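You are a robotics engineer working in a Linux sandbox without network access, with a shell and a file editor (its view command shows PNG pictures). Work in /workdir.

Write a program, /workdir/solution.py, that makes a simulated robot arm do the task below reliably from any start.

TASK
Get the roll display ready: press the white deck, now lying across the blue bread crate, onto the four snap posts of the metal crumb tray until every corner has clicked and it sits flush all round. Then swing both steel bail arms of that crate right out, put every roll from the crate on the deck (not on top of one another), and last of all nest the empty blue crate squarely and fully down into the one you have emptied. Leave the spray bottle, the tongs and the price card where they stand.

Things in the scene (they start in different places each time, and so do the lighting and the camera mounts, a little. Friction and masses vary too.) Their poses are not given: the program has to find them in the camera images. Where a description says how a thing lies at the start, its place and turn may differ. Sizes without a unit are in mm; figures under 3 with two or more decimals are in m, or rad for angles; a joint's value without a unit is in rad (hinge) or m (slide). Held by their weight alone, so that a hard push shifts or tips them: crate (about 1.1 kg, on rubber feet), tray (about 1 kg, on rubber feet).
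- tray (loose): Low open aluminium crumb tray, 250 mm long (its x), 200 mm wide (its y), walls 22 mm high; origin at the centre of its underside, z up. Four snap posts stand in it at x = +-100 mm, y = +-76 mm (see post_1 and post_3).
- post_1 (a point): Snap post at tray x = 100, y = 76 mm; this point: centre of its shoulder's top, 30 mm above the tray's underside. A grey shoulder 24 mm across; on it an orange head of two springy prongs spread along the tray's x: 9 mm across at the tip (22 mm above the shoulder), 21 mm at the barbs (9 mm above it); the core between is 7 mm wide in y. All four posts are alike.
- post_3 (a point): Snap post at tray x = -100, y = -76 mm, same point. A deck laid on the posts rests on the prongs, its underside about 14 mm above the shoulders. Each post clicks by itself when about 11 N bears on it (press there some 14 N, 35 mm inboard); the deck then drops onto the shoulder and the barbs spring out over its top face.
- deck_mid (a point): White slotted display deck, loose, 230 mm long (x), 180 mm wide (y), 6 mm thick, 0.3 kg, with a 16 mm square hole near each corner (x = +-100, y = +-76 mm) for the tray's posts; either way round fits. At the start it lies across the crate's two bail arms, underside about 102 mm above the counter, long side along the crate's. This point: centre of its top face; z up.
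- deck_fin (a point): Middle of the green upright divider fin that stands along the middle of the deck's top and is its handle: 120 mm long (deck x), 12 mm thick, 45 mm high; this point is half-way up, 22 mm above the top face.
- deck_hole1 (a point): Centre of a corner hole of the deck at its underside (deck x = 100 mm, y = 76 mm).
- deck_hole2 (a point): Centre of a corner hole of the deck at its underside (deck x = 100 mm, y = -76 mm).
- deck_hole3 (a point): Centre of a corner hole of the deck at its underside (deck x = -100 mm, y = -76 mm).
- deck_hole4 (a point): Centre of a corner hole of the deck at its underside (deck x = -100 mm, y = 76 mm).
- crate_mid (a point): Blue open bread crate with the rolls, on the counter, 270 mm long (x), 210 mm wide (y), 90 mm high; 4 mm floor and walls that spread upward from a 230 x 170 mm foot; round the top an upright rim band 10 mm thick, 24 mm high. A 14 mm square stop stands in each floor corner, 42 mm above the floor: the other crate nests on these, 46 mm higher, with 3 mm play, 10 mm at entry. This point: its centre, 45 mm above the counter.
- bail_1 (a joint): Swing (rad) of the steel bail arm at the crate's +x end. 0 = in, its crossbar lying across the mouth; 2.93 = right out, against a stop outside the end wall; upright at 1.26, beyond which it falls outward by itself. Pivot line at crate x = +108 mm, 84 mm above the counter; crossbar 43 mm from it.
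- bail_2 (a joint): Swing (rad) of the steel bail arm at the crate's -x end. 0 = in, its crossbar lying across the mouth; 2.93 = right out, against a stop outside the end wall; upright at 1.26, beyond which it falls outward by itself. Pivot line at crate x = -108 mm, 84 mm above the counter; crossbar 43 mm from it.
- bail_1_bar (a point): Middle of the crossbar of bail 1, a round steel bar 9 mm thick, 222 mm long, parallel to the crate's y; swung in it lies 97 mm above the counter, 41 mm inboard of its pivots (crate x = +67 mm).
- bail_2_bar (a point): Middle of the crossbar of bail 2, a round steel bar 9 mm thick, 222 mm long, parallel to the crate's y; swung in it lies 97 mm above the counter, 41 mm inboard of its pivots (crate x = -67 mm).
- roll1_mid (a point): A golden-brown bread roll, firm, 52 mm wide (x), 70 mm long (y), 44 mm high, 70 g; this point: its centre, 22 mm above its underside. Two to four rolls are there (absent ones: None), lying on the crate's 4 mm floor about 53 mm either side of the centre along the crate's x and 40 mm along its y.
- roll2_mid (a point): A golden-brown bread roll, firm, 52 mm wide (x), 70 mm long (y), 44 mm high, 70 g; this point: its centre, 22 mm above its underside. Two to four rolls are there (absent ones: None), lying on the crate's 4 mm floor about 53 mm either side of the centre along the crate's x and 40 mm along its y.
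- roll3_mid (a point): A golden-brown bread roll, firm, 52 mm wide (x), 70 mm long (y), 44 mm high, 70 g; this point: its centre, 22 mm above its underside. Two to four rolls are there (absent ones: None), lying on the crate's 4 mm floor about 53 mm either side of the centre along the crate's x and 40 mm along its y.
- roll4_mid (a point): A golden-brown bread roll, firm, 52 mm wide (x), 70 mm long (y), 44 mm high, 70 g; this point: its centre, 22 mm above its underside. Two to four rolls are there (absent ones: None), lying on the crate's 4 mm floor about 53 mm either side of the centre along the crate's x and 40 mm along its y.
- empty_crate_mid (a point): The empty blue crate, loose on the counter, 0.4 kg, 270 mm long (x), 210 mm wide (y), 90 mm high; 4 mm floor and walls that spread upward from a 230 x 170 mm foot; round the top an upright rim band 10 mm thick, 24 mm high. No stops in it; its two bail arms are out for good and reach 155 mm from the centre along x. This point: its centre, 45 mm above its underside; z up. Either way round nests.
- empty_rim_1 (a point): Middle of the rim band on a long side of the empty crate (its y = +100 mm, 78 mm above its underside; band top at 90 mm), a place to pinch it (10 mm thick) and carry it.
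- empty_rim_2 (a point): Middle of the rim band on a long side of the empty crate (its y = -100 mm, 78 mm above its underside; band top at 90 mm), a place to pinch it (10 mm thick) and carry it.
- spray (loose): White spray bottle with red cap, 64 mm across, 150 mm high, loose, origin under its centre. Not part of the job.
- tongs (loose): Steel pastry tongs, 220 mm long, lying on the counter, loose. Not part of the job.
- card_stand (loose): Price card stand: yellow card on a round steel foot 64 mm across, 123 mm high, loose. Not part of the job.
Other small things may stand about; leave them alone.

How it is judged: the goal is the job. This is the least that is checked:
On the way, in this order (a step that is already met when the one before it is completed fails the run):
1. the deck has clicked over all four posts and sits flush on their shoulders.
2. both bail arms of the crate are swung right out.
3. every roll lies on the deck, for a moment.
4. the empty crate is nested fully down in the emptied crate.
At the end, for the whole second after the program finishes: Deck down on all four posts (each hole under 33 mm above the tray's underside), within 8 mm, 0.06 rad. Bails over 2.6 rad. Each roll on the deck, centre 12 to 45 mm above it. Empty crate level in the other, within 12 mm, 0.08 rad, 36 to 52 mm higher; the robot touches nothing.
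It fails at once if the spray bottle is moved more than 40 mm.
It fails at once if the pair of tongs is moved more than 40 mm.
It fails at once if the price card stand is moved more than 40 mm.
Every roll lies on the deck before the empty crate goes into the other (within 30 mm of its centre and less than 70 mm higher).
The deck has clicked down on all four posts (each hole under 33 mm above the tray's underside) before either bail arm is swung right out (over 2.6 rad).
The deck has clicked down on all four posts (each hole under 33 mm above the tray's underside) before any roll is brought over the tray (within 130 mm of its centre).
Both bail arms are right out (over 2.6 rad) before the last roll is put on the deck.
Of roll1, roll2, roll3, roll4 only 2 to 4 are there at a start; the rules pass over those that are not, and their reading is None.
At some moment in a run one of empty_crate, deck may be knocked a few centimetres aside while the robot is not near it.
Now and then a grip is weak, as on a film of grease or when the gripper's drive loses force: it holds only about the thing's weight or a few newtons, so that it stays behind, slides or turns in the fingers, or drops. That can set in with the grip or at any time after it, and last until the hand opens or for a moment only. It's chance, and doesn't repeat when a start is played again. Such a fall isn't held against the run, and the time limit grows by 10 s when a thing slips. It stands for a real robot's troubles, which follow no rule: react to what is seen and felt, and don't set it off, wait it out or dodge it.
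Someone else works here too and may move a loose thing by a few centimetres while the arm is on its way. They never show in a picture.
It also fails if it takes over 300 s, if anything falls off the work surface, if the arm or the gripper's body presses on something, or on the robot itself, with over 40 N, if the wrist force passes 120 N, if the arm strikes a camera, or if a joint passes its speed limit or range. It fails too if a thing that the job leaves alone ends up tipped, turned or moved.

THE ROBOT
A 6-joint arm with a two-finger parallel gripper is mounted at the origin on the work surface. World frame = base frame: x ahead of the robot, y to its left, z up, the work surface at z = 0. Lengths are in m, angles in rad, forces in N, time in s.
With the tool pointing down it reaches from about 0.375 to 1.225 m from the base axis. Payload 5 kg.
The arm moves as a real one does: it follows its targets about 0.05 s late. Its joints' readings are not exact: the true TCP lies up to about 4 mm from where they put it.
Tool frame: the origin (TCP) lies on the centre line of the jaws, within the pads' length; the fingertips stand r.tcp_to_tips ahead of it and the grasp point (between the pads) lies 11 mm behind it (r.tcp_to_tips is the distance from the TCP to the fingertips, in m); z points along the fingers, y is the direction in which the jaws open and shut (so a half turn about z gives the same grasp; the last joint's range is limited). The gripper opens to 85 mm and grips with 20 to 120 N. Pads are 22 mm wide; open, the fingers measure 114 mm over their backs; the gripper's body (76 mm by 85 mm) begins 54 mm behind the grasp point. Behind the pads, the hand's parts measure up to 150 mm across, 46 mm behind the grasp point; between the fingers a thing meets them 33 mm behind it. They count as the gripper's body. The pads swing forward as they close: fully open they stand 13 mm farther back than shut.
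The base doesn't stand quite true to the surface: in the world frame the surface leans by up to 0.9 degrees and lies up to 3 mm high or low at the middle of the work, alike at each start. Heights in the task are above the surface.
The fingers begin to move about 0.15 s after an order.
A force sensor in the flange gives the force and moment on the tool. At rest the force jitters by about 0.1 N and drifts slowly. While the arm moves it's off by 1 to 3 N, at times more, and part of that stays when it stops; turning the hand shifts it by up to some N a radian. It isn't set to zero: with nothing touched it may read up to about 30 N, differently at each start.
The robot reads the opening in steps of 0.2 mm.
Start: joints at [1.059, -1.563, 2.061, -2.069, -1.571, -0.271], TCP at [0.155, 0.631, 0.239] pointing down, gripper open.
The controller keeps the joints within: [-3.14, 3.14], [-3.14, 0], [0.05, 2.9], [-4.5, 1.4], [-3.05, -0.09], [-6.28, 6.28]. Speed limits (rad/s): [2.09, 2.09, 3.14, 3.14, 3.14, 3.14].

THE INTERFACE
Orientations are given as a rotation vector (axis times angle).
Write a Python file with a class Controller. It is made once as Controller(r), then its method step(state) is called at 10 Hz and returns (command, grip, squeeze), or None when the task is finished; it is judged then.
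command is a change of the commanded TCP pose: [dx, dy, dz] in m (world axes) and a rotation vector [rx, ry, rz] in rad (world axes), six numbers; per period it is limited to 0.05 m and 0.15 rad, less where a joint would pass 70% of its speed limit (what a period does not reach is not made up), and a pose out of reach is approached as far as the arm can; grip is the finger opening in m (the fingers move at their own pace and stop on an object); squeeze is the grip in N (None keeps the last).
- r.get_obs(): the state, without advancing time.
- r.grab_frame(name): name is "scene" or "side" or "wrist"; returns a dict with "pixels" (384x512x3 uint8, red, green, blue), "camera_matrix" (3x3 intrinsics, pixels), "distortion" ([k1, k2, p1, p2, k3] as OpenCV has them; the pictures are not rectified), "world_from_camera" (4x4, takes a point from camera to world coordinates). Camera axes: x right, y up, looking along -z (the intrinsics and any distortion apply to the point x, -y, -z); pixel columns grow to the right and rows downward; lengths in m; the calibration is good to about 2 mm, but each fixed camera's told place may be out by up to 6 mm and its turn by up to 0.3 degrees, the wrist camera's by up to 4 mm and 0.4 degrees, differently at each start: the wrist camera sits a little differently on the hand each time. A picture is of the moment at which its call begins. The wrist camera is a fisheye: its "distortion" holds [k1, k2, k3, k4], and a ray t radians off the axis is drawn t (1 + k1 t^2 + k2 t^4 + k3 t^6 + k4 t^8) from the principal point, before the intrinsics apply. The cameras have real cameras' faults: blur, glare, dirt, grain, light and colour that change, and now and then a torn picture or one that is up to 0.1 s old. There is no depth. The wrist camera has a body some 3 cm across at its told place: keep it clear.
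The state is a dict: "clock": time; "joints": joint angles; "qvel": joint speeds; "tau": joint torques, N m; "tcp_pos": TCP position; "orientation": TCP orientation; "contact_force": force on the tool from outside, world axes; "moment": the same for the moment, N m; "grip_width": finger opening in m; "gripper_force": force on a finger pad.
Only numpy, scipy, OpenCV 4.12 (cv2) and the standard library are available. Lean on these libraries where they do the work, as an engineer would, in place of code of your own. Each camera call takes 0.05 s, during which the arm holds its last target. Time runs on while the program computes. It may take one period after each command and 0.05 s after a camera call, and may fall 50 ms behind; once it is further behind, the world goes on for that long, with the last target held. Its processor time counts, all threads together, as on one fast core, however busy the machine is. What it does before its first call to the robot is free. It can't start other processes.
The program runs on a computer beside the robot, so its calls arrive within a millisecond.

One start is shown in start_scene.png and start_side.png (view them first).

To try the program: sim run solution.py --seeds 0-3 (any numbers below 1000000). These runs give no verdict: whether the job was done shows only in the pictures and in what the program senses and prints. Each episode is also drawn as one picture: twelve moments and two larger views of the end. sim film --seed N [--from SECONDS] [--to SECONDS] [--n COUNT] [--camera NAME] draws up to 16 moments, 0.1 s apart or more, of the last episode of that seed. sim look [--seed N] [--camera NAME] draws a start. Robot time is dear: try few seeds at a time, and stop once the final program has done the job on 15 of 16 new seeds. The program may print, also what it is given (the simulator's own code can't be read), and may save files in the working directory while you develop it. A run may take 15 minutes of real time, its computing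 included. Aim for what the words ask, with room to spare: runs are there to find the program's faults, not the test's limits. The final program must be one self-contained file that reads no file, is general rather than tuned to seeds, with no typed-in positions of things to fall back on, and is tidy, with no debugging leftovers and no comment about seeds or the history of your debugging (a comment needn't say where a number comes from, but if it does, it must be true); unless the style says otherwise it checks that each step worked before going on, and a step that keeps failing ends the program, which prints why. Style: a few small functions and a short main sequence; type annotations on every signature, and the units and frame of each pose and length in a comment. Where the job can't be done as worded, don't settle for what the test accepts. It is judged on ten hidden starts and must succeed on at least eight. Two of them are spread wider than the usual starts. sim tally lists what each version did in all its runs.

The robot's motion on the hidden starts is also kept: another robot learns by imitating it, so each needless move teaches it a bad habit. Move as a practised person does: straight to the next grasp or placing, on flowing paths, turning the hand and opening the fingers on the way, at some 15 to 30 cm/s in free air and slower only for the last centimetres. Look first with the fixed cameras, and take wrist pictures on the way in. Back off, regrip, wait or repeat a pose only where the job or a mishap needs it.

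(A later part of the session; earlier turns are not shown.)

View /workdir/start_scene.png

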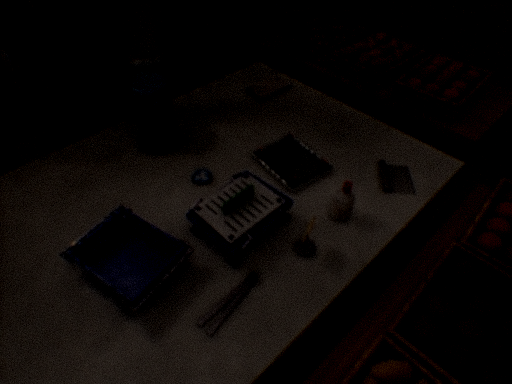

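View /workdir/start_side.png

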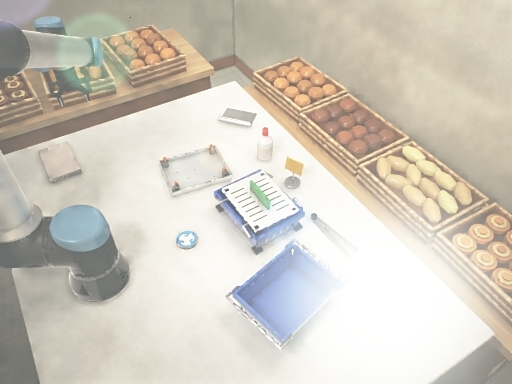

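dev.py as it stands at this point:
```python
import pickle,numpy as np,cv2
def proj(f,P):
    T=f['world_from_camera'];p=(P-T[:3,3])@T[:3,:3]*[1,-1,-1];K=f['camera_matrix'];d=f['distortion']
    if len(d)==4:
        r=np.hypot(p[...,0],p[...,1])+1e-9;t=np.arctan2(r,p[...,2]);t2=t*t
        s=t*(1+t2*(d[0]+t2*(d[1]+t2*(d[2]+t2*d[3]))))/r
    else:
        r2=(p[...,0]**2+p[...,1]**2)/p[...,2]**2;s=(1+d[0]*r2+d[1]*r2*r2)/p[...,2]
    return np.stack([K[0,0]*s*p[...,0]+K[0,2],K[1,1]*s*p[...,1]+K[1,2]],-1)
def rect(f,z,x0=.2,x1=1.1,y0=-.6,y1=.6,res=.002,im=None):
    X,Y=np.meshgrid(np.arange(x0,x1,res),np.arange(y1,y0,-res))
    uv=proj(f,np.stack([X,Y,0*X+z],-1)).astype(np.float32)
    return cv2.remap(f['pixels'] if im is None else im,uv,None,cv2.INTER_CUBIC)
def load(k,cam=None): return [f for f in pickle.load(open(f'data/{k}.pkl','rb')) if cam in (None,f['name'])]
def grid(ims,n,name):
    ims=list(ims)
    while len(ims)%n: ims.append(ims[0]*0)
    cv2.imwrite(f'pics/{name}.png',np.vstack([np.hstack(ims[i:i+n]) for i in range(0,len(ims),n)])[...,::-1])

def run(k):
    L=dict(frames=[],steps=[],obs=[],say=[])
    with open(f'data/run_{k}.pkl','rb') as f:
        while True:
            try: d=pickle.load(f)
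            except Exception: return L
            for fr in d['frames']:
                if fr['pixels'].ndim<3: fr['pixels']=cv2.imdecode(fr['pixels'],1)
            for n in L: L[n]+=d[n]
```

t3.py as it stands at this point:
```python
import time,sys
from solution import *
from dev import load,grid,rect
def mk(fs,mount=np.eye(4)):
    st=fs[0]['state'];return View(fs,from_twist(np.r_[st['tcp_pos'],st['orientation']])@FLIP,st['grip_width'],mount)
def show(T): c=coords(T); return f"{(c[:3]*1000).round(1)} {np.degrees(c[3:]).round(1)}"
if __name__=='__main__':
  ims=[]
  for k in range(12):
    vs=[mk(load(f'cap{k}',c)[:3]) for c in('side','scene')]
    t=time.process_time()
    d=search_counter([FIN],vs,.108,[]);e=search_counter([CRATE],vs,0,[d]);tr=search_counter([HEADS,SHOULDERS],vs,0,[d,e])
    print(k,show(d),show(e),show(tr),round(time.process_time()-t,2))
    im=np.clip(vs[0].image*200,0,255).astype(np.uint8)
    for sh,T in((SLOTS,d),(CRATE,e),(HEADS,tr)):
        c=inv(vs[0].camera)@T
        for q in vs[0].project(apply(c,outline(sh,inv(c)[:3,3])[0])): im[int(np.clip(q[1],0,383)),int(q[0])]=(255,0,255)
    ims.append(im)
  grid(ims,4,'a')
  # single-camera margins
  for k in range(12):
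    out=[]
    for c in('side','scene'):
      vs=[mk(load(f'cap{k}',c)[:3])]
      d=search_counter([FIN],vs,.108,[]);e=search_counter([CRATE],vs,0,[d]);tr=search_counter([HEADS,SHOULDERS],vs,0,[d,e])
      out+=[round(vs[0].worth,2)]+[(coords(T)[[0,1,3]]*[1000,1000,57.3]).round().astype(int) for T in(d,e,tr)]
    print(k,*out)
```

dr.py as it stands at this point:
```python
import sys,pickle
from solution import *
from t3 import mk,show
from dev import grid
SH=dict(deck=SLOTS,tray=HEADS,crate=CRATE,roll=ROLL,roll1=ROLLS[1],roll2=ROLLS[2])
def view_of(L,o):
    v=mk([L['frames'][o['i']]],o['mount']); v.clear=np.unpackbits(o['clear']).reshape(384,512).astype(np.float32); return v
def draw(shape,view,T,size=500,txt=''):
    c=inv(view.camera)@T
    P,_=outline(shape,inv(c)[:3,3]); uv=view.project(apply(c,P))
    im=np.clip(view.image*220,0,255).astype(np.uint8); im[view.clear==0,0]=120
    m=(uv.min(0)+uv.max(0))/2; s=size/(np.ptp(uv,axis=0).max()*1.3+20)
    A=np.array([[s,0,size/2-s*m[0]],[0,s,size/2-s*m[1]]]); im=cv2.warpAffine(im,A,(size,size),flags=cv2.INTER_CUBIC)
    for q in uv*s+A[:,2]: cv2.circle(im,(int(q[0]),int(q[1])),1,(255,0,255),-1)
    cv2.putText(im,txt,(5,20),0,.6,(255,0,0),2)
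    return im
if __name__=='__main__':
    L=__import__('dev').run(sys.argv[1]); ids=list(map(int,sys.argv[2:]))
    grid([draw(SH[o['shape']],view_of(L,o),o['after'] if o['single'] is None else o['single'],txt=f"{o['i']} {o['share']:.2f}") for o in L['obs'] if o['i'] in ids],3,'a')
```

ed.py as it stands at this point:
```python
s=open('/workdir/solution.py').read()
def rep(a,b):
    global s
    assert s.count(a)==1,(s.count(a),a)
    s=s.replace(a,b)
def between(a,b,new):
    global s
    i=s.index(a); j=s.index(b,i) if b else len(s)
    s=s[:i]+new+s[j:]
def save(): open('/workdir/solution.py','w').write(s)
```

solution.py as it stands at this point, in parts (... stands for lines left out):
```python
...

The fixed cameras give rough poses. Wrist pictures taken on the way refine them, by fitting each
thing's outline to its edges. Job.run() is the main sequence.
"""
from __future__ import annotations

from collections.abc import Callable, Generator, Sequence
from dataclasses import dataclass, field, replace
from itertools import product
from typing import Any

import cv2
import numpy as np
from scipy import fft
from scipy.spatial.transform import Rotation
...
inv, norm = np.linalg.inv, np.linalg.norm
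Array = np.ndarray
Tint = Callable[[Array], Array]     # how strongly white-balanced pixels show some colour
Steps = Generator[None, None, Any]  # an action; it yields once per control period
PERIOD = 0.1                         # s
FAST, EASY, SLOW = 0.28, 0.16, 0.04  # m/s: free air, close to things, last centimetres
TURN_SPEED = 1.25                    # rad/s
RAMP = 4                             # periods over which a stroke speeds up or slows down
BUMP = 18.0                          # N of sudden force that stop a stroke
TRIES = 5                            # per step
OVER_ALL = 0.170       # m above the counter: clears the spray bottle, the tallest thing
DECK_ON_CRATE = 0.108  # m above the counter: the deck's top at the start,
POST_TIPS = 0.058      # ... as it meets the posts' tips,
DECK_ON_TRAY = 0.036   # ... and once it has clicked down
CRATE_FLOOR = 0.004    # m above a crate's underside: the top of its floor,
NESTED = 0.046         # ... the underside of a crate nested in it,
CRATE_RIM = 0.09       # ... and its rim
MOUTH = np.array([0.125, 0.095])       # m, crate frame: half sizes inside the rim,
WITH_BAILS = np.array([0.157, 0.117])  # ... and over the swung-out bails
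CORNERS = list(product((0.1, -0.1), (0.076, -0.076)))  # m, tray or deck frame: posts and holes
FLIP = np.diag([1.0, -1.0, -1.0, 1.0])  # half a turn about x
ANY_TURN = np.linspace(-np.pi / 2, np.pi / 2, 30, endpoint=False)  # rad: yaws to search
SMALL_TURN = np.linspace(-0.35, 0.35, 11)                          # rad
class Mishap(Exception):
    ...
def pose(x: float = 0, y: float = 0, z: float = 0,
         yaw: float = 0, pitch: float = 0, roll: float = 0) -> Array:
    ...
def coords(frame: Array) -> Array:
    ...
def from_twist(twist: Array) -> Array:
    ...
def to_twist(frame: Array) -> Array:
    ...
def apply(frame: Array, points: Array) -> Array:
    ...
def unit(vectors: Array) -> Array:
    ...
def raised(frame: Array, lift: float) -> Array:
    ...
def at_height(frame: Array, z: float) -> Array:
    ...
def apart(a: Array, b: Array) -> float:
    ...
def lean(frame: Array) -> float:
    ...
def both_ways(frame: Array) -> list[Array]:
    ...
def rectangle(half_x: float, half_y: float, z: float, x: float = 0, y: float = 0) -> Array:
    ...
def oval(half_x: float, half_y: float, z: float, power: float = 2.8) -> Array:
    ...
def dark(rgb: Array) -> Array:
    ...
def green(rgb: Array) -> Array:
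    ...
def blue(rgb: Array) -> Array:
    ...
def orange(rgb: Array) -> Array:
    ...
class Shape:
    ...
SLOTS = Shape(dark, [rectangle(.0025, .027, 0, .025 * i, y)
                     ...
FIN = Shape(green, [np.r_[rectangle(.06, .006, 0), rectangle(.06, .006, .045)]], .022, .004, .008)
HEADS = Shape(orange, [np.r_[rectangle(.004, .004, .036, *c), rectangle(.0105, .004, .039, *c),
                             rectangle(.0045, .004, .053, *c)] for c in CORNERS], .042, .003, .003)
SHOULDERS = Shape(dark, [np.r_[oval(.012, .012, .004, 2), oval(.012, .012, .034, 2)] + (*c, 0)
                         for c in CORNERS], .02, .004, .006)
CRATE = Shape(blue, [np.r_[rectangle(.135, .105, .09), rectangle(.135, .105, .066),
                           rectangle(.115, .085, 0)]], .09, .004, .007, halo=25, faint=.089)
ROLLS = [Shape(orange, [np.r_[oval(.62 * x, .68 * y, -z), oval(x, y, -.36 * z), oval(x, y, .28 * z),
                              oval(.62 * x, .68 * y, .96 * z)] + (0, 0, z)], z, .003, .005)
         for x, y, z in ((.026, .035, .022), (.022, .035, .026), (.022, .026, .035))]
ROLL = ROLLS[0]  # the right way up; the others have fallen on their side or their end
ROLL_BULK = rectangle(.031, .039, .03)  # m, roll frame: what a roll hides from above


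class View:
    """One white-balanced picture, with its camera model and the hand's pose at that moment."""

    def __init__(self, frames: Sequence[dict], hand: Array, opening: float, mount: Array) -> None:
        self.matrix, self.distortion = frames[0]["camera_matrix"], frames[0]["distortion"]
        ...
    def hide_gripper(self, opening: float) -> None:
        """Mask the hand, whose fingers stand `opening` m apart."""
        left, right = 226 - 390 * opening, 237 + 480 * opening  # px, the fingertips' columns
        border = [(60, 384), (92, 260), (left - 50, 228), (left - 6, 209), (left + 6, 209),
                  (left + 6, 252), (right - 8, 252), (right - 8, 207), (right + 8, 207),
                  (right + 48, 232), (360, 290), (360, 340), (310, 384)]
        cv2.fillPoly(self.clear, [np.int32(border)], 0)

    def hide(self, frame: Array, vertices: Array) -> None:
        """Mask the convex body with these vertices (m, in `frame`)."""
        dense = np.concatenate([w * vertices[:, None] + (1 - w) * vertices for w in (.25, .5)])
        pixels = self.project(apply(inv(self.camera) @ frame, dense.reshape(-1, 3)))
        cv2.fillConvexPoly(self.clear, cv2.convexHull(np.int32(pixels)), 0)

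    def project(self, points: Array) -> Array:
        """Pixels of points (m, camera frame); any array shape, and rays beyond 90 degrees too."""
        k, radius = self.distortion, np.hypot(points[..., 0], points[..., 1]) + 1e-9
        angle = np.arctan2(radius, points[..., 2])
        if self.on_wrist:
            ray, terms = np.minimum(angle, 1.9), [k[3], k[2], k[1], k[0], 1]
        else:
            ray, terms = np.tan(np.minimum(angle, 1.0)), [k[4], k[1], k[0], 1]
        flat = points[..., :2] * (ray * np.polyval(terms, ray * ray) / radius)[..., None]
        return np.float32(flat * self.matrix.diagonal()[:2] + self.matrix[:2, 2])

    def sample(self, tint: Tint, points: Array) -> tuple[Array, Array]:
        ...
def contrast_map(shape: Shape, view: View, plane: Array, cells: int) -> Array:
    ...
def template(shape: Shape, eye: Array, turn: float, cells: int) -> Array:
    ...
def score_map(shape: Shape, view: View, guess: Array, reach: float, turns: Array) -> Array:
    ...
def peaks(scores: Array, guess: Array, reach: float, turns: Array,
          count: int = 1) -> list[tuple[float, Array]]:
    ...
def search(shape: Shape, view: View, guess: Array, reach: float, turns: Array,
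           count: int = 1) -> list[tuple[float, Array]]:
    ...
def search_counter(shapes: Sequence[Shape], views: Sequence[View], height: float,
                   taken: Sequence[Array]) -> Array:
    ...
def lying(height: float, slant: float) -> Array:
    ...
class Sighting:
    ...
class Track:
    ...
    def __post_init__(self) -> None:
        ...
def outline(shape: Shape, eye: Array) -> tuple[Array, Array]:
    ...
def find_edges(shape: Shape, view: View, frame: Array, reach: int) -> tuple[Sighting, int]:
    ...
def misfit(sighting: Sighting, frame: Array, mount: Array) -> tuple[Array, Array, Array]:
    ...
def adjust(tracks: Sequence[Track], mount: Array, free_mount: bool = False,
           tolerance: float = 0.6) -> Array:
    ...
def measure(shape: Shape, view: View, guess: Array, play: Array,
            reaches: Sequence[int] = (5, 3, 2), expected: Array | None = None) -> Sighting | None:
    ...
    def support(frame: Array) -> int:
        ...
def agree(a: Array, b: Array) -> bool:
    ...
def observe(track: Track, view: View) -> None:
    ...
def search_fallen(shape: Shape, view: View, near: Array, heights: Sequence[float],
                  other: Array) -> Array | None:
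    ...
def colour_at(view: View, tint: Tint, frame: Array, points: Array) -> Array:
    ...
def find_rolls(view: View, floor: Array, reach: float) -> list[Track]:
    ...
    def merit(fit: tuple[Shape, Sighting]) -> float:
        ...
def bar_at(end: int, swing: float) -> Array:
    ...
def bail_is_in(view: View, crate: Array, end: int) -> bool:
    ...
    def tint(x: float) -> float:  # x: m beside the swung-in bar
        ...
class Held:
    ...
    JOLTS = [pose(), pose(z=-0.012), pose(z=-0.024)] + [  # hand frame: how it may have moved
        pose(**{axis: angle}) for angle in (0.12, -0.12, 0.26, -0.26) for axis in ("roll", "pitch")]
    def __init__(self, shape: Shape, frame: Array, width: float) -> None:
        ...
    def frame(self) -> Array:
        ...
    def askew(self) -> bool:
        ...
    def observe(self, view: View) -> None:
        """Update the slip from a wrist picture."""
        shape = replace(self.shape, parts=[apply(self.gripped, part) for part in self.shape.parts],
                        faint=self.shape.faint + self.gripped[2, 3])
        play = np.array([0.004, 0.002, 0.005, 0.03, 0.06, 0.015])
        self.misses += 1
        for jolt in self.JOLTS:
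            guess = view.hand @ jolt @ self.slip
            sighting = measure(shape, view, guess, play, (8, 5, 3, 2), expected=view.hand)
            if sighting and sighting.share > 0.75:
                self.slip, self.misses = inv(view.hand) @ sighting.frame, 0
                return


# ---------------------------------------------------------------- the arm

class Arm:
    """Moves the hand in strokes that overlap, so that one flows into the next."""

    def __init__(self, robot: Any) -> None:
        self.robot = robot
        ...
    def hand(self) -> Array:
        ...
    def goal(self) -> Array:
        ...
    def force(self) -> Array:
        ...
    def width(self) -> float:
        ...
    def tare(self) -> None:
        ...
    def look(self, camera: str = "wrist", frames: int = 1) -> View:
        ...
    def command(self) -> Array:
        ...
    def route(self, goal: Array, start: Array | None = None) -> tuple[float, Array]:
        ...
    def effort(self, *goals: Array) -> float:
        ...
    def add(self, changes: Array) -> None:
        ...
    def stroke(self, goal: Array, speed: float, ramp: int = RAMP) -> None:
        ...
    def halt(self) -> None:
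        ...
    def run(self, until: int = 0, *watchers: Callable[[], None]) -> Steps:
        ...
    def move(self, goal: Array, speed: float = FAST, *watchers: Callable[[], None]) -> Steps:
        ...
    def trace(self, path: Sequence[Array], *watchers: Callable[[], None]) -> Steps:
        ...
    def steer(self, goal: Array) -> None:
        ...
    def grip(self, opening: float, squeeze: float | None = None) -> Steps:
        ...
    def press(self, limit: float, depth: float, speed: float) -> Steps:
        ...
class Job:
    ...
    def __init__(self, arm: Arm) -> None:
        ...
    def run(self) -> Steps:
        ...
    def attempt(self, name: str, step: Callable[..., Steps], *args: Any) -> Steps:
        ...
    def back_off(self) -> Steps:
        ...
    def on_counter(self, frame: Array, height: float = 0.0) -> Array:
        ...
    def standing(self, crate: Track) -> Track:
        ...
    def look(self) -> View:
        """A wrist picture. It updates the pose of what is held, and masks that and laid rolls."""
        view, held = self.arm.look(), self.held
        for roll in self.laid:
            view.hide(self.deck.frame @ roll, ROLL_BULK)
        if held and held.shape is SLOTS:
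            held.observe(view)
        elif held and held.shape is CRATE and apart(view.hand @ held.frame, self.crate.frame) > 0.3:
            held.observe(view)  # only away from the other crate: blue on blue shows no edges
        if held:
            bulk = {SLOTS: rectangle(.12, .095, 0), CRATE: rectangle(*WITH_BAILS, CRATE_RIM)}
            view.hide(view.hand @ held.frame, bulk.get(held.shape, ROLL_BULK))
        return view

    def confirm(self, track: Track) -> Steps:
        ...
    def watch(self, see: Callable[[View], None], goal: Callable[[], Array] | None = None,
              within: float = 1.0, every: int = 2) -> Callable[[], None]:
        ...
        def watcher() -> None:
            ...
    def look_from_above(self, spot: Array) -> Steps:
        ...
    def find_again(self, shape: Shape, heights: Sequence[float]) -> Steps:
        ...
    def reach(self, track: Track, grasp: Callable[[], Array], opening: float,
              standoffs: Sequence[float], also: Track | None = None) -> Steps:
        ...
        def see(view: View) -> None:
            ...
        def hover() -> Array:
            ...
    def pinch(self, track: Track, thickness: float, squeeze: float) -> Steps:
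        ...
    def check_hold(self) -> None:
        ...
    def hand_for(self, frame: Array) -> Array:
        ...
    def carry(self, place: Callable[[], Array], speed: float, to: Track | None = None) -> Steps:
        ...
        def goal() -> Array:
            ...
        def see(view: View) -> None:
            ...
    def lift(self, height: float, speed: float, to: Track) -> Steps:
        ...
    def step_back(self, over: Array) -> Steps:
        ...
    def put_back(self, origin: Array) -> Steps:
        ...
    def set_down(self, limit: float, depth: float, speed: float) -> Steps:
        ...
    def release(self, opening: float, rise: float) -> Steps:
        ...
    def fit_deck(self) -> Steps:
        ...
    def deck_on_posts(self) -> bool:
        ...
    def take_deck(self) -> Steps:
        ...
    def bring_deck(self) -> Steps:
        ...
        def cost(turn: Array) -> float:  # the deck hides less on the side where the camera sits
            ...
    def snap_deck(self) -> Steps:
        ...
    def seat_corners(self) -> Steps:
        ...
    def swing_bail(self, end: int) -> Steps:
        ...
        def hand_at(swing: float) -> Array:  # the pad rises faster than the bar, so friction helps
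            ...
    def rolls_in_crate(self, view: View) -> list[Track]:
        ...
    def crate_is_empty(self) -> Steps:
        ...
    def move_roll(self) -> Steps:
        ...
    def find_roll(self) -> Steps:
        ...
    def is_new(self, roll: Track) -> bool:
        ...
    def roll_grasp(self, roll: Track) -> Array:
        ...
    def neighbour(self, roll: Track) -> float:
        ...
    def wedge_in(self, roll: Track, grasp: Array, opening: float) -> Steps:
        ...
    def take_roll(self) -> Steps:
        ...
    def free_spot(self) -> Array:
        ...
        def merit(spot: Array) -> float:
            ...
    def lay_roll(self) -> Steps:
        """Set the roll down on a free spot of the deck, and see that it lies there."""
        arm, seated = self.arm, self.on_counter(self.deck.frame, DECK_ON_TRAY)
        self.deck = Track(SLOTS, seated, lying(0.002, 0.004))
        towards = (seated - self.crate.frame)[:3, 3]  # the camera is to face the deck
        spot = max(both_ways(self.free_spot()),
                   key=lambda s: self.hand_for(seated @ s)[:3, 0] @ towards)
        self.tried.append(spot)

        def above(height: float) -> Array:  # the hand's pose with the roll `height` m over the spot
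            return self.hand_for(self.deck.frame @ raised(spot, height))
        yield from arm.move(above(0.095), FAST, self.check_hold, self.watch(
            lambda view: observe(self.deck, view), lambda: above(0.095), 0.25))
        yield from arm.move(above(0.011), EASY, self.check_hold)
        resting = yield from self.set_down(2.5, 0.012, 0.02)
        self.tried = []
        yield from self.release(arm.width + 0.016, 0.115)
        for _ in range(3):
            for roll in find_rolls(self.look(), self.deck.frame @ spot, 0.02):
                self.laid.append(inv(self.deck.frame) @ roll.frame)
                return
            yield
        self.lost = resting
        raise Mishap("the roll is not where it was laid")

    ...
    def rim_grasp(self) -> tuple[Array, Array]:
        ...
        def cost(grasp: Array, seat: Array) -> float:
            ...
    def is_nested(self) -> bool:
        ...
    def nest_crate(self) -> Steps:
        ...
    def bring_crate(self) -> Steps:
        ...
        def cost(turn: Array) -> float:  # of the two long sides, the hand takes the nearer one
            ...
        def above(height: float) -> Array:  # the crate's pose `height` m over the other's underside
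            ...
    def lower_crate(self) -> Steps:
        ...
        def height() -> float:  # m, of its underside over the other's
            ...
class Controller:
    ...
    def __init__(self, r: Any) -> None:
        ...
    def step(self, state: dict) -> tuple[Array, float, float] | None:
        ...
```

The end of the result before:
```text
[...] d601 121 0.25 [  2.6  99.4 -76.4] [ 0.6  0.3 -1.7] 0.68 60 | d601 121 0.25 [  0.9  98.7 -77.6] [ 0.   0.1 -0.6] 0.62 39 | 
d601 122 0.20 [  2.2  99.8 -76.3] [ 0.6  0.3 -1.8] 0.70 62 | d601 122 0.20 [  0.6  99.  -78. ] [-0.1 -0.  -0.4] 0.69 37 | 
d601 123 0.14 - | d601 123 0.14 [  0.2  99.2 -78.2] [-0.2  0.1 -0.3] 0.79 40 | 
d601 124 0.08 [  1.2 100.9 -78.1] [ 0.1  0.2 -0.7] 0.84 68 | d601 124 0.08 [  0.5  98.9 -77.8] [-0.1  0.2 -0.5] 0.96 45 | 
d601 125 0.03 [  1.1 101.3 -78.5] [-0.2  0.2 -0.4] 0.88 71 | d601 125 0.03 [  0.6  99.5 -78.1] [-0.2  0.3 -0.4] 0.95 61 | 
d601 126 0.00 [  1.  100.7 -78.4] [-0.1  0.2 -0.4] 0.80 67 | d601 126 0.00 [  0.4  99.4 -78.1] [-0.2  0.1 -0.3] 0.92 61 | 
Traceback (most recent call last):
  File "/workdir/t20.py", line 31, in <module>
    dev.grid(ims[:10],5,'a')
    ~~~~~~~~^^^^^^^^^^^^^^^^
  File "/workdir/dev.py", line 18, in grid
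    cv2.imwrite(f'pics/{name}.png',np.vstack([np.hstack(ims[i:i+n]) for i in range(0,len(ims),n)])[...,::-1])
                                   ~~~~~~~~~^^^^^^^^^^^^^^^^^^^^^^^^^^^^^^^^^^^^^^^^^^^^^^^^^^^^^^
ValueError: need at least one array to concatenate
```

```bash
cd /workdir && cat > t21.py <<'E'
import dev,time
from solution import *
from t3 import mk,show
from dr import draw
np.set_printoptions(suppress=True)
ims=[]
for h in ('60c6','d601'):
    L=dev.run(h); mount=L['obs'][-1]['mount']
    prev=0
    for s in L['steps']:
        fr=range(prev,s['nf']); prev=s['nf']
        if s['held'] is None: continue
        for i in fr:
            v=mk([L['frames'][i]],mount)
            if 'lay_roll' in s['where']:
                g=pose(z=-.018,yaw=-np.pi/2)
                xs=np.arange(.01,.07,.001)
                P=np.array([[(x,y,.008) for x in xs] for y in (-.006,0,.006)])
                mix,seen=v.sample(orange,apply(inv(v.camera)@v.hand,P))
                m=mix.mean(0); fall=m[:-4]-m[4:]
                print(h,i,'%.0f'%(1e3*xs[2+fall.argmax()]),fall.max().round(2),seen.all(0).argmax(),m[::4].round(2))
                if i%4==0: ims.append(draw(ROLL,v,v.hand@g,300))
print((inv(v.hand)@v.camera).round(3))
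dev.grid(ims[:8],4,'a')
E
python3 t21.py
```

View /workdir/pics/a.png

```text
60c6 59 37 0.18 0 [ 0.25  0.25  0.26  0.27  0.27  0.26  0.24  0.09 -0.   -0.   -0.    0.
  0.01  0.01  0.01]
60c6 60 38 0.18 0 [ 0.27  0.27  0.27  0.26  0.26  0.25  0.24  0.1   0.01  0.01 -0.01 -0.02
 -0.01 -0.    0.01]
60c6 61 38 0.19 0 [0.27 0.26 0.27 0.26 0.27 0.27 0.25 0.12 0.02 0.02 0.03 0.02 0.01 0.
 0.  ]
60c6 62 37 0.17 0 [ 0.26  0.25  0.25  0.25  0.25  0.25  0.23  0.09  0.01 -0.1  -0.06  0.01
  0.02  0.02  0.02]
60c6 71 38 0.16 0 [0.23 0.21 0.22 0.23 0.24 0.25 0.21 0.09 0.   0.   0.   0.01 0.01 0.01
 0.02]
60c6 72 38 0.15 0 [ 0.24  0.23  0.21  0.22  0.22  0.23  0.2   0.1   0.02  0.   -0.01 -0.02
 -0.02 -0.01  0.  ]
60c6 73 38 0.15 0 [ 0.24  0.23  0.22  0.22  0.23  0.24  0.21  0.1   0.01  0.01  0.    0.01
  0.01  0.01 -0.  ]
60c6 74 37 0.13 0 [ 0.23  0.21  0.2   0.21  0.21  0.23  0.19  0.09  0.01 -0.1  -0.07  0.01
  0.02  0.02  0.02]
d601 58 38 0.58 0 [ 0.34  0.39  0.36  0.39  0.45  0.46  0.46  0.02 -0.26 -0.23 -0.18 -0.12
 -0.06 -0.01  0.03]
d601 59 37 0.32 0 [0.34 0.39 0.42 0.45 0.46 0.47 0.45 0.17 0.07 0.06 0.05 0.04 0.04 0.04
 0.04]
d601 60 37 0.38 0 [ 0.33  0.39  0.43  0.46  0.48  0.48  0.45  0.12 -0.01  0.   -0.01  0.02
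  0.04  0.02 -0.  ]
d601 61 37 0.29 0 [ 0.33  0.39  0.43  0.46  0.46  0.46  0.41  0.15  0.03 -0.07 -0.05  0.03
  0.05  0.04  0.03]
d601 69 38 0.49 0 [ 0.36  0.39  0.31  0.37  0.41  0.46  0.44  0.07 -0.15 -0.1  -0.08 -0.05
  0.    0.04  0.05]
d601 70 37 0.32 0 [0.36 0.39 0.38 0.4  0.43 0.46 0.42 0.14 0.05 0.04 0.04 0.04 0.04 0.05
 0.04]
d601 71 37 0.3 0 [ 0.36  0.39  0.4   0.42  0.43  0.45  0.42  0.14  0.03  0.01 -0.01 -0.01
  0.01  0.01 -0.01]
d601 72 37 0.31 0 [ 0.37  0.39  0.4   0.42  0.43  0.44  0.39  0.1   0.03  0.02  0.01  0.02
 -0.01 -0.01  0.01]
d601 73 37 0.26 0 [ 0.36  0.38  0.38  0.39  0.4   0.39  0.34  0.09  0.01  0.04  0.05  0.03
  0.   -0.01 -0.01]
d601 82 38 0.52 0 [ 0.35  0.38  0.36  0.26  0.35  0.4   0.42  0.16 -0.19 -0.17 -0.17 -0.15
 -0.14 -0.16 -0.14]
d601 83 38 0.63 0 [ 0.35  0.38  0.34  0.27  0.36  0.41  0.42  0.1  -0.32 -0.25 -0.2  -0.17
 -0.15 -0.13 -0.13]
d601 84 38 0.61 0 [ 0.35  0.38  0.32  0.35  0.39  0.43  0.43  0.11 -0.28 -0.25 -0.19 -0.15
 -0.09 -0.04  0.02]
d601 85 38 0.3 0 [0.34 0.37 0.37 0.38 0.41 0.43 0.42 0.21 0.07 0.06 0.04 0.02 0.01 0.01
 0.01]
d601 86 38 0.36 0 [0.36 0.39 0.42 0.43 0.45 0.46 0.45 0.18 0.03 0.02 0.02 0.03 0.04 0.04
 0.01]
d601 87 38 0.34 0 [ 0.35  0.39  0.43  0.44  0.45  0.46  0.45  0.2   0.01 -0.05 -0.03  0.01
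  0.02 -0.01 -0.03]
d601 95 38 0.51 0 [ 0.31  0.37  0.4   0.34  0.41  0.45  0.46  0.19 -0.16 -0.16 -0.14 -0.14
 -0.18 -0.16 -0.29]
d601 96 38 0.49 0 [ 0.31  0.38  0.39  0.33  0.41  0.45  0.47  0.2  -0.15 -0.14 -0.14 -0.13
 -0.16 -0.16 -0.16]
d601 97 38 0.49 0 [ 0.32  0.38  0.37  0.36  0.43  0.46  0.46  0.2  -0.19 -0.21 -0.19 -0.14
 -0.07 -0.    0.04]
d601 98 38 0.29 0 [0.32 0.36 0.36 0.4  0.44 0.46 0.44 0.22 0.08 0.05 0.03 0.03 0.02 0.01
 0.01]
d601 99 38 0.29 0 [0.31 0.35 0.39 0.42 0.44 0.44 0.41 0.18 0.05 0.06 0.04 0.01 0.16 0.15
 0.  ]
[[-0.002 -0.96  -0.282  0.069]
 [-1.     0.003 -0.004 -0.025]
 [ 0.005  0.282 -0.96   0.134]
 [ 0.     0.     0.     1.   ]]
```

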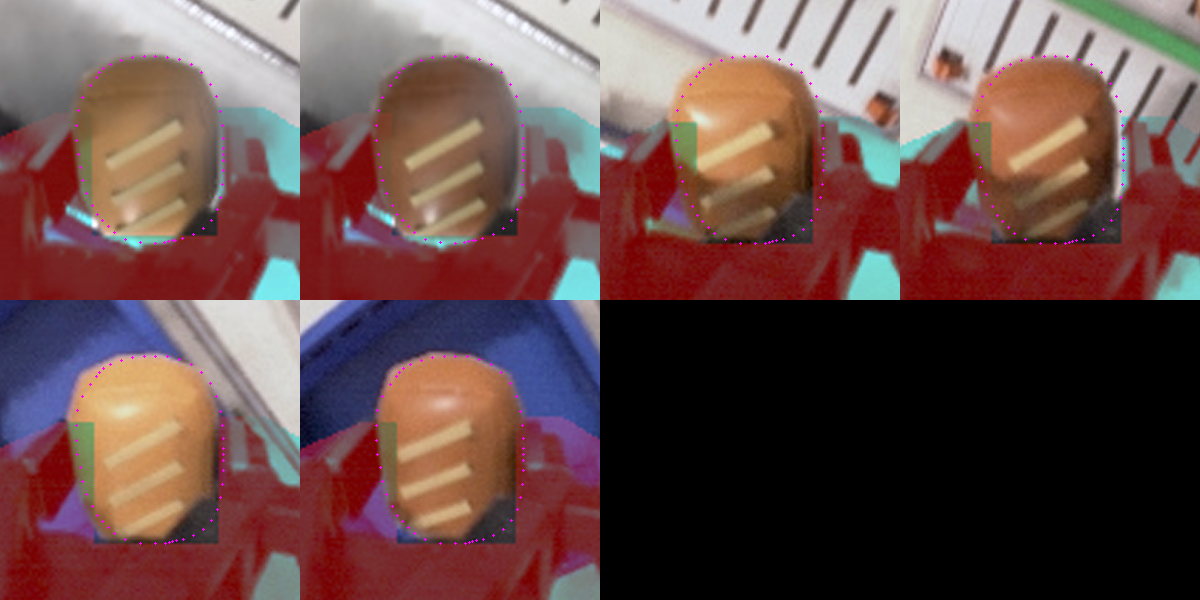

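```bash
cd /workdir && sim film --seed 207 --from 40.6 --to 40.7 --n 1 --camera wrist; ls -t pics | head -3
```

```text
picture: /workdir/pics/part_6_207.png
part_6_207.png
a.png
film_91_207.png
```

```bash
cd /workdir && python3 -c "
import cv2,numpy as np
a=cv2.imread('pics/film_89_207.png')[675:,:600]; b=cv2.imread('pics/part_6_207.png'); print(b.shape)
h,w=b.shape[:2]
if w/h>1.5: b=b[:,:h*4//3]
b=cv2.resize(b,(600,450))
f=lambda x: cv2.resize(x[150:350,170:400],None,fx=3,fy=3,interpolation=cv2.INTER_CUBIC)
cv2.imwrite('pics/a.png',np.hstack([f(a),f(b)]))"
```

View /workdir/pics/a.png

```text
(450, 1200, 3)
```

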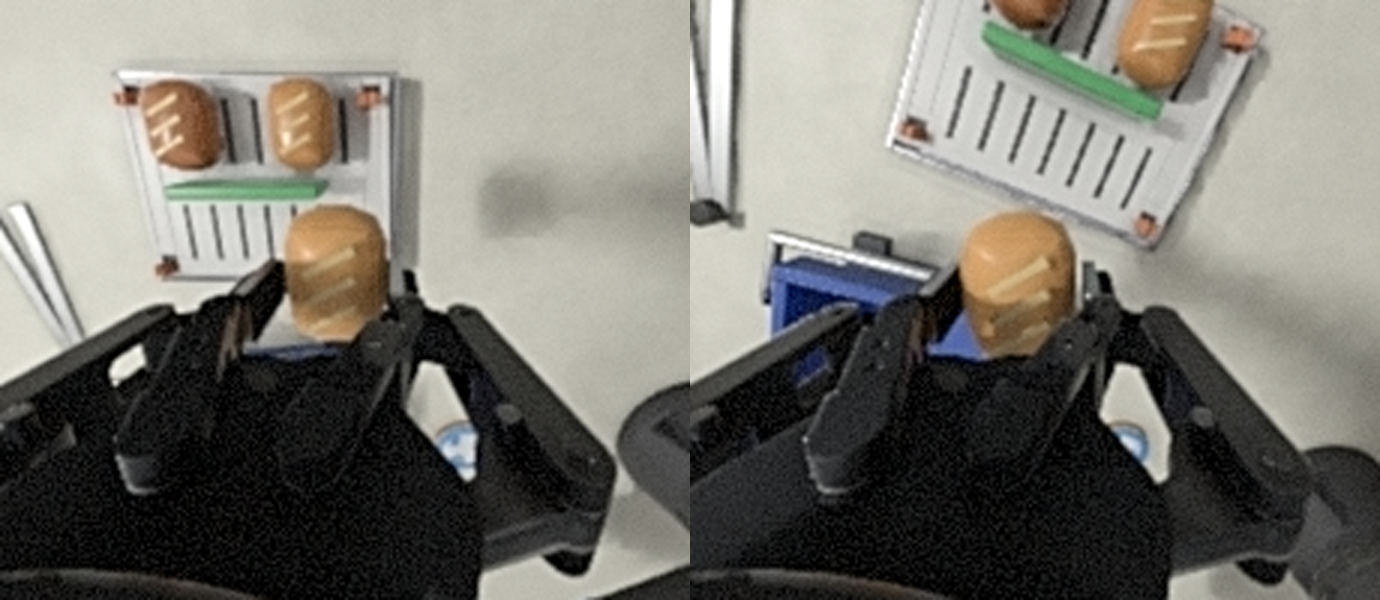

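```bash
cd /workdir && cat > e2.py <<'E'
from ed import *
between('''        self.misses += 1
        for jolt in self.JOLTS:''','''# ---------------------------------------------------------------- the arm''','''        self.misses += 1
        trials = [(pose(), (3, 2), 0.6)] + [(jolt, (8, 5, 3, 2), 0.75) for jolt in self.JOLTS]
        for jolt, reaches, share in trials:  # most likely it has not moved at all
            guess = view.hand @ jolt @ self.slip
            sighting = measure(shape, view, guess, play, reaches, expected=view.hand)
            if sighting and sighting.share > share:
                slip = inv(view.hand) @ sighting.frame
                if slip[2, 3] < 0.005:  # nothing slides up into the hand
                    self.slip, self.misses = slip, 0
                    return


''')
between('''        if held and held.shape is SLOTS:
            held.observe(view)''','''        if held:
            bulk''','''        if held and held.shape is SLOTS:
            held.observe(view)
        elif held and held.shape is CRATE and apart(view.hand @ held.frame, self.crate.frame) > 0.3:
            held.observe(view.without(self.crate.frame, CRATE_BULK))  # blue on blue shows no edges
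''')
rep('''            bulk = {SLOTS: rectangle(.12, .095, 0), CRATE: rectangle(*WITH_BAILS, CRATE_RIM)}
            view.hide(view.hand @ held.frame, bulk.get(held.shape, ROLL_BULK))
''','''            bulk = {SLOTS: DECK_BULK, CRATE: CRATE_BULK}.get(held.shape, ROLL_BULK)
            view = view.without(view.hand @ held.frame, bulk)
''')
rep("            view.hide(self.deck.frame @ roll, ROLL_BULK)","            view = view.without(self.deck.frame @ roll, ROLL_BULK)")
rep('''ROLL_BULK = rectangle(.031, .039, .03)  # m, roll frame: what a roll hides from above
''','''
# What each thing hides of a picture: vertices, m, in its own frame.
ROLL_BULK, DECK_BULK = rectangle(.031, .039, .03), rectangle(.12, .095, 0)
CRATE_BULK = np.r_[rectangle(*WITH_BAILS, CRATE_RIM), rectangle(.12, .09, 0)]
''')
between('    def hide(self, frame','    def project','''    def without(self, frame: Array, vertices: Array) -> View:
        """The picture with a convex body masked out; its vertices are in m, in `frame`."""
        dense = np.concatenate([w * vertices[:, None] + (1 - w) * vertices for w in (.25, .5)])
        pixels = self.project(apply(inv(self.camera) @ frame, dense.reshape(-1, 3)))
        view = copy(self)
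        view.clear = cv2.fillConvexPoly(self.clear.copy(), cv2.convexHull(np.int32(pixels)), 0)
        return view

''')
rep("from dataclasses import","from copy import copy\nfrom dataclasses import")
rep('''        yield from arm.move(above(0.011), EASY, self.check_hold)
        resting = yield from self.set_down(2.5, 0.012, 0.02)
''','''        slid = self.careful or arm.width < self.held.width - 0.0025  # then it may hang lower
        gap = 0.032 if slid else 0.011
        yield from arm.move(above(gap), EASY, self.check_hold)
        resting = yield from self.set_down(2.5, gap + 0.001, 0.02)
''')
save()
E
python3 e2.py; cat > t22.py <<'E'
import dev,time,sys
from solution import *
from t3 import mk,show
np.set_printoptions(suppress=True)
for h in sys.argv[1:]:
    L=dev.run(h); mount=L['obs'][-1]['mount']
    crate=[o['after'] for o in L['obs'] if o['shape']=='crate'][12]
    prev=0;H=None
    for s in L['steps']:
        fr=range(prev,s['nf']); prev=s['nf']
        if s['held'] is None: H=None; continue
        if 'roll' in s['where']: continue
        if H is None: H=Held(SLOTS if 'deck' in s['where'] else CRATE,s['held'],.01); print('--',show(H.frame))
        for i in fr:
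            v=mk([L['frames'][i]],mount if H.shape is CRATE else np.eye(4))
            if H.shape is CRATE:
                if apart(v.hand@H.frame,crate)<.3: continue
                v=v.without(crate,CRATE_BULK)
            H.observe(v); print(h,i,show(H.frame),H.misses,' was',show(s['held']))
E
python3 t22.py 60c6 d601
```

```text
-- [ -0.   -0.1 -13.1] [-180.   -0.    0.]
60c6 14 [ -0.1   2.1 -14.6] [-179.9   -0.5    0.2] 0  was [ -0.1   2.1 -14.6] [-179.9   -0.4    0.2]
60c6 15 [ -0.2   2.1 -14.6] [-179.9   -0.4    0.2] 0  was [ -0.1   2.1 -14.6] [-179.9   -0.4    0.2]
60c6 16 [ -0.2   2.1 -14.6] [-179.9   -0.5    0.3] 0  was [ -0.1   2.1 -14.6] [-179.9   -0.5    0.3]
60c6 17 [ -0.1   2.2 -14.5] [-179.9   -0.5    0.3] 0  was [ -0.1   2.2 -14.5] [-179.9   -0.5    0.3]
60c6 18 [ -0.2   2.1 -14.6] [-179.9   -0.4    0.2] 0  was [ -0.1   2.1 -14.5] [-179.9   -0.5    0.2]
60c6 19 [ -0.2   2.1 -14.6] [-179.9   -0.4    0.3] 0  was [ -0.2   2.1 -14.6] [-179.9   -0.5    0.3]
60c6 20 [ -0.2   2.1 -14.6] [-179.9   -0.4    0.3] 0  was [ -0.2   2.1 -14.6] [-179.9   -0.5    0.3]
60c6 21 [ -0.2   2.1 -14.5] [-179.9   -0.4    0.3] 0  was [ -0.2   2.1 -14.5] [-179.9   -0.5    0.3]
60c6 22 [ -0.2   2.1 -14.6] [-180.    -0.3    0.3] 0  was [ -0.2   2.1 -14.6] [-179.9   -0.3    0.3]
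60c6 23 [ -0.2   2.2 -14.6] [-180.    -0.3    0.3] 0  was [ -0.2   2.1 -14.6] [-180.    -0.4    0.3]
60c6 24 [ -0.2   2.2 -14.5] [-180.    -0.5    0.3] 0  was [ -0.2   2.2 -14.5] [-180.    -0.5    0.3]
60c6 25 [ -0.2   2.2 -14.5] [-179.9   -0.5    0.3] 0  was [ -0.2   2.2 -14.5] [-180.    -0.5    0.3]
60c6 26 [ -0.2   2.2 -14.6] [-179.9   -0.4    0.3] 0  was [ -0.2   2.2 -14.6] [-179.9   -0.4    0.3]
60c6 27 [ -0.2   2.2 -14.6] [-179.9   -0.4    0.3] 0  was [ -0.2   2.2 -14.6] [-179.9   -0.3    0.3]
60c6 28 [ -0.3   2.2 -14.6] [-179.9   -0.5    0.3] 0  was [ -0.2   2.2 -14.6] [-179.9   -0.4    0.3]
60c6 29 [ -0.3   2.1 -14.6] [-179.9   -0.5    0.3] 0  was [ -0.3   2.2 -14.6] [-179.9   -0.5    0.3]
60c6 30 [ -0.3   2.1 -14.5] [-179.9   -0.5    0.3] 0  was [ -0.3   2.1 -14.6] [-179.9   -0.6    0.3]
60c6 31 [ -0.3   2.1 -14.6] [-179.9   -0.5    0.3] 0  was [ -0.3   2.1 -14.6] [-179.9   -0.6    0.3]
60c6 32 [ -0.2  14.3 -14. ] [179.9   0.4  -0.9] 0  was [ -0.2  14.4 -14. ] [179.9   0.4  -0.9]
60c6 33 [ -0.3   2.  -14.6] [-180.    -0.5    0.1] 0  was [ -0.3   2.1 -14.6] [-179.9   -0.6    0.3]
60c6 34 [ -0.3   2.1 -14.6] [-179.9   -0.5    0.3] 0  was [ -0.3   2.1 -14.6] [-179.9   -0.5    0.3]
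60c6 35 [ -0.3   2.1 -14.6] [-179.9   -0.5    0.3] 0  was [  1.7   1.  -15. ] [-179.9   -0.7    0.4]
60c6 36 [ -0.3   2.1 -14.6] [-180.    -0.6    0.3] 0  was [  1.6   1.  -15. ] [-179.9   -0.7    0.3]
-- [  0.2  99.7 -76.3] [-0. -0. -0.]
60c6 88 [  0.  100.1 -78.7] [ 0.1  0.2 -0.6] 0  was [ -0.  100.  -78.6] [ 0.1  0.2 -0.6]
60c6 89 [ -0.2  99.5 -78.8] [ 0.1  0.3 -0.7] 0  was [ -0.1  99.6 -78.8] [ 0.2  0.3 -0.7]
60c6 90 [ -0.   99.5 -78.9] [ 0.1  0.1 -0.6] 0  was [ -0.1  99.8 -78.8] [ 0.2  0.3 -0.7]
60c6 91 [ -0.2  99.7 -78.7] [ 0.1  0.3 -0.6] 0  was [ -0.2  99.7 -78.7] [ 0.2  0.3 -0.7]
60c6 92 [ -0.8  99.8 -77.4] [ 0.2  0.5 -0.4] 0  was [ -0.9 100.  -77.3] [ 0.2  0.8 -0.5]
60c6 93 [ -0.6  99.6 -77.8] [ 0.1 -0.  -0.4] 0  was [ -0.9 100.  -77.3] [ 0.2  0.8 -0.5]
60c6 94 [ -0.5  99.7 -78.2] [ 0.   0.1 -0.4] 0  was [ -0.9 100.  -77.3] [ 0.2  0.8 -0.5]
60c6 95 [ -0.5  99.4 -78.3] [-0.   0.1 -0.4] 0  was [ -0.9 100.  -77.3] [ 0.2  0.8 -0.5]
-- [  0.2  99.7 -76.3] [-0. -0. -0.]
60c6 107 [ -0.2 100.  -78.1] [ 0.2  0.1 -0.5] 0  was [ -0.2 100.1 -78.1] [ 0.2  0.  -0.5]
60c6 108 [ -0.3  99.8 -78. ] [ 0.2  0.1 -0.5] 0  was [ -0.3  99.8 -77.9] [ 0.2  0.1 -0.5]
60c6 109 [ -0.3 100.  -78. ] [ 0.2 -0.  -0.5] 0  was [ -0.2 100.2 -78. ] [ 0.3  0.  -0.5]
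60c6 110 [ -0.7  99.9 -77.6] [ 0.2  0.3 -0.4] 0  was [ -0.5 100.1 -77.7] [ 0.3  0.2 -0.5]
60c6 111 [ -0.7  99.6 -77.3] [ 0.3 -0.1 -0.4] 0  was [ -7.6 103.4 -63.8] [1.4 0.3 2.2]
60c6 112 [ -0.9  99.8 -76.9] [ 0.3 -0.1 -0.3] 0  was [ -7.6 103.4 -63.8] [1.4 0.3 2.2]
60c6 113 [ -0.7  99.7 -76.9] [ 0.3  0.  -0.4] 0  was [ -7.6 103.4 -63.8] [1.4 0.3 2.2]
-- [ -0.1  99.8 -76.2] [-0.  0. -0.]
-- [ -0.   -0.1 -13.1] [-0.  0. -0.]
d601 14 [ -0.3   2.8 -14.4] [-0.2  0.2  0.1] 0  was [ -0.3   2.8 -14.4] [-0.2  0.2  0.1]
d601 15 [ -0.4   2.8 -14.4] [-0.2  0.3  0. ] 0  was [ -0.3   2.8 -14.3] [-0.2  0.3  0. ]
d601 16 [ -0.4   2.7 -14.3] [-0.2  0.4  0. ] 0  was [ -0.4   2.8 -14.3] [-0.2  0.4  0. ]
d601 17 [ -0.4   2.8 -14.3] [-0.2  0.3  0. ] 0  was [ -0.4   2.8 -14.3] [-0.2  0.2  0. ]
d601 18 [ -0.4   2.8 -14.3] [-0.1  0.3  0. ] 0  was [ -0.4   2.8 -14.3] [-0.1  0.3  0. ]
d601 19 [ -0.4   2.8 -14.3] [-0.1  0.2  0. ] 0  was [ -0.4   2.8 -14.3] [-0.1  0.2  0. ]
d601 20 [ -0.4   2.8 -14.3] [-0.1  0.2  0.1] 0  was [ -0.4   2.8 -14.3] [-0.1  0.2  0. ]
d601 21 [ -0.4   2.7 -14.3] [-0.1  0.2  0. ] 0  was [ -0.4   2.8 -14.3] [-0.1  0.2  0. ]
d601 22 [ -0.4   2.8 -14.3] [-0.1  0.2  0. ] 0  was [ -0.4   2.8 -14.3] [-0.1  0.2  0. ]
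d601 23 [ -0.4   2.8 -14.3] [-0.2  0.2  0. ] 0  was [ -0.4   2.8 -14.3] [-0.1  0.3 -0. ]
d601 24 [ -0.4   2.8 -14.3] [-0.2  0.3  0. ] 0  was [ -0.4   2.8 -14.3] [-0.2  0.3  0. ]
d601 25 [ -0.4   2.8 -14.3] [-0.2  0.3  0. ] 0  was [ -0.4   2.8 -14.3] [-0.2  0.3  0. ]
d601 26 [ -0.4   2.8 -14.3] [-0.2  0.3  0. ] 0  was [ -0.4   2.8 -14.3] [-0.2  0.3  0. ]
d601 27 [ -0.4   2.8 -14.3] [-0.2  0.4  0.1] 0  was [ -0.4   2.8 -14.3] [-0.2  0.4  0.1]
d601 28 [ -0.5   2.8 -14.4] [-0.2  0.3  0. ] 0  was [ -0.5   2.8 -14.4] [-0.2  0.4  0. ]
d601 29 [ -0.4   2.8 -14.3] [-0.2  0.3  0. ] 0  was [ -0.4   2.8 -14.3] [-0.2  0.3  0. ]
d601 30 [ -0.4   2.8 -14.3] [-0.2  0.3  0. ] 0  was [ -0.4   2.8 -14.3] [-0.2  0.3  0. ]
d601 31 [ -0.4   2.8 -14.3] [-0.2  0.3  0. ] 0  was [ -0.4   2.8 -14.3] [-0.2  0.3 -0. ]
d601 32 [ -0.4   2.8 -14.3] [-0.2  0.3  0. ] 0  was [ -2.2   1.3 -14.9] [-0.3  0.6 -0.2]
d601 33 [ -0.4   2.8 -14.3] [-0.2  0.3  0. ] 0  was [ -2.2   1.3 -14.9] [-0.3  0.5 -0.2]
-- [  0.1  99.7 -76.3] [-0. -0. -0.]
d601 113 [  0.7  99.8 -78.1] [-0.4  0.1 -0.3] 0  was [  1.4 102.1 -78.8] [-0.2  0.1 -0.3]
d601 114 [  0.8  99.5 -78.2] [-0.3  0.2 -0.6] 0  was [  1.2 101.9 -78.8] [-0.2  0.3 -0.5]
d601 115 [  1.   99.8 -78.6] [-0.3 -0.2 -0.4] 0  was [  1.1 101.7 -78.9] [-0.1 -0.  -0.6]
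d601 116 [  0.   99.1 -77.7] [-0.1  0.2 -0.4] 0  was [  0.6 101.7 -78.3] [ 0.   0.3 -0.5]
d601 117 [  0.1  98.7 -77.9] [ 0.   0.2 -0.7] 0  was [  0.8 101.3 -78.5] [ 0.1  0.2 -0.7]
d601 118 [  4.9 100.7 -76.5] [ 0.1  0.  -1.3] 0  was [  0.9 101.6 -77.8] [ 0.1  0.1 -0.6]
d601 119 [  1.1 101.1 -77.4] [ 0.3  0.2 -1. ] 0  was [  2.3  99.6 -75.9] [ 0.6  0.4 -1.8]
d601 120 [  1.7 100.6 -77.3] [ 0.2  0.2 -1.1] 0  was [  2.3  99.6 -75.9] [ 0.6  0.4 -1.8]
```

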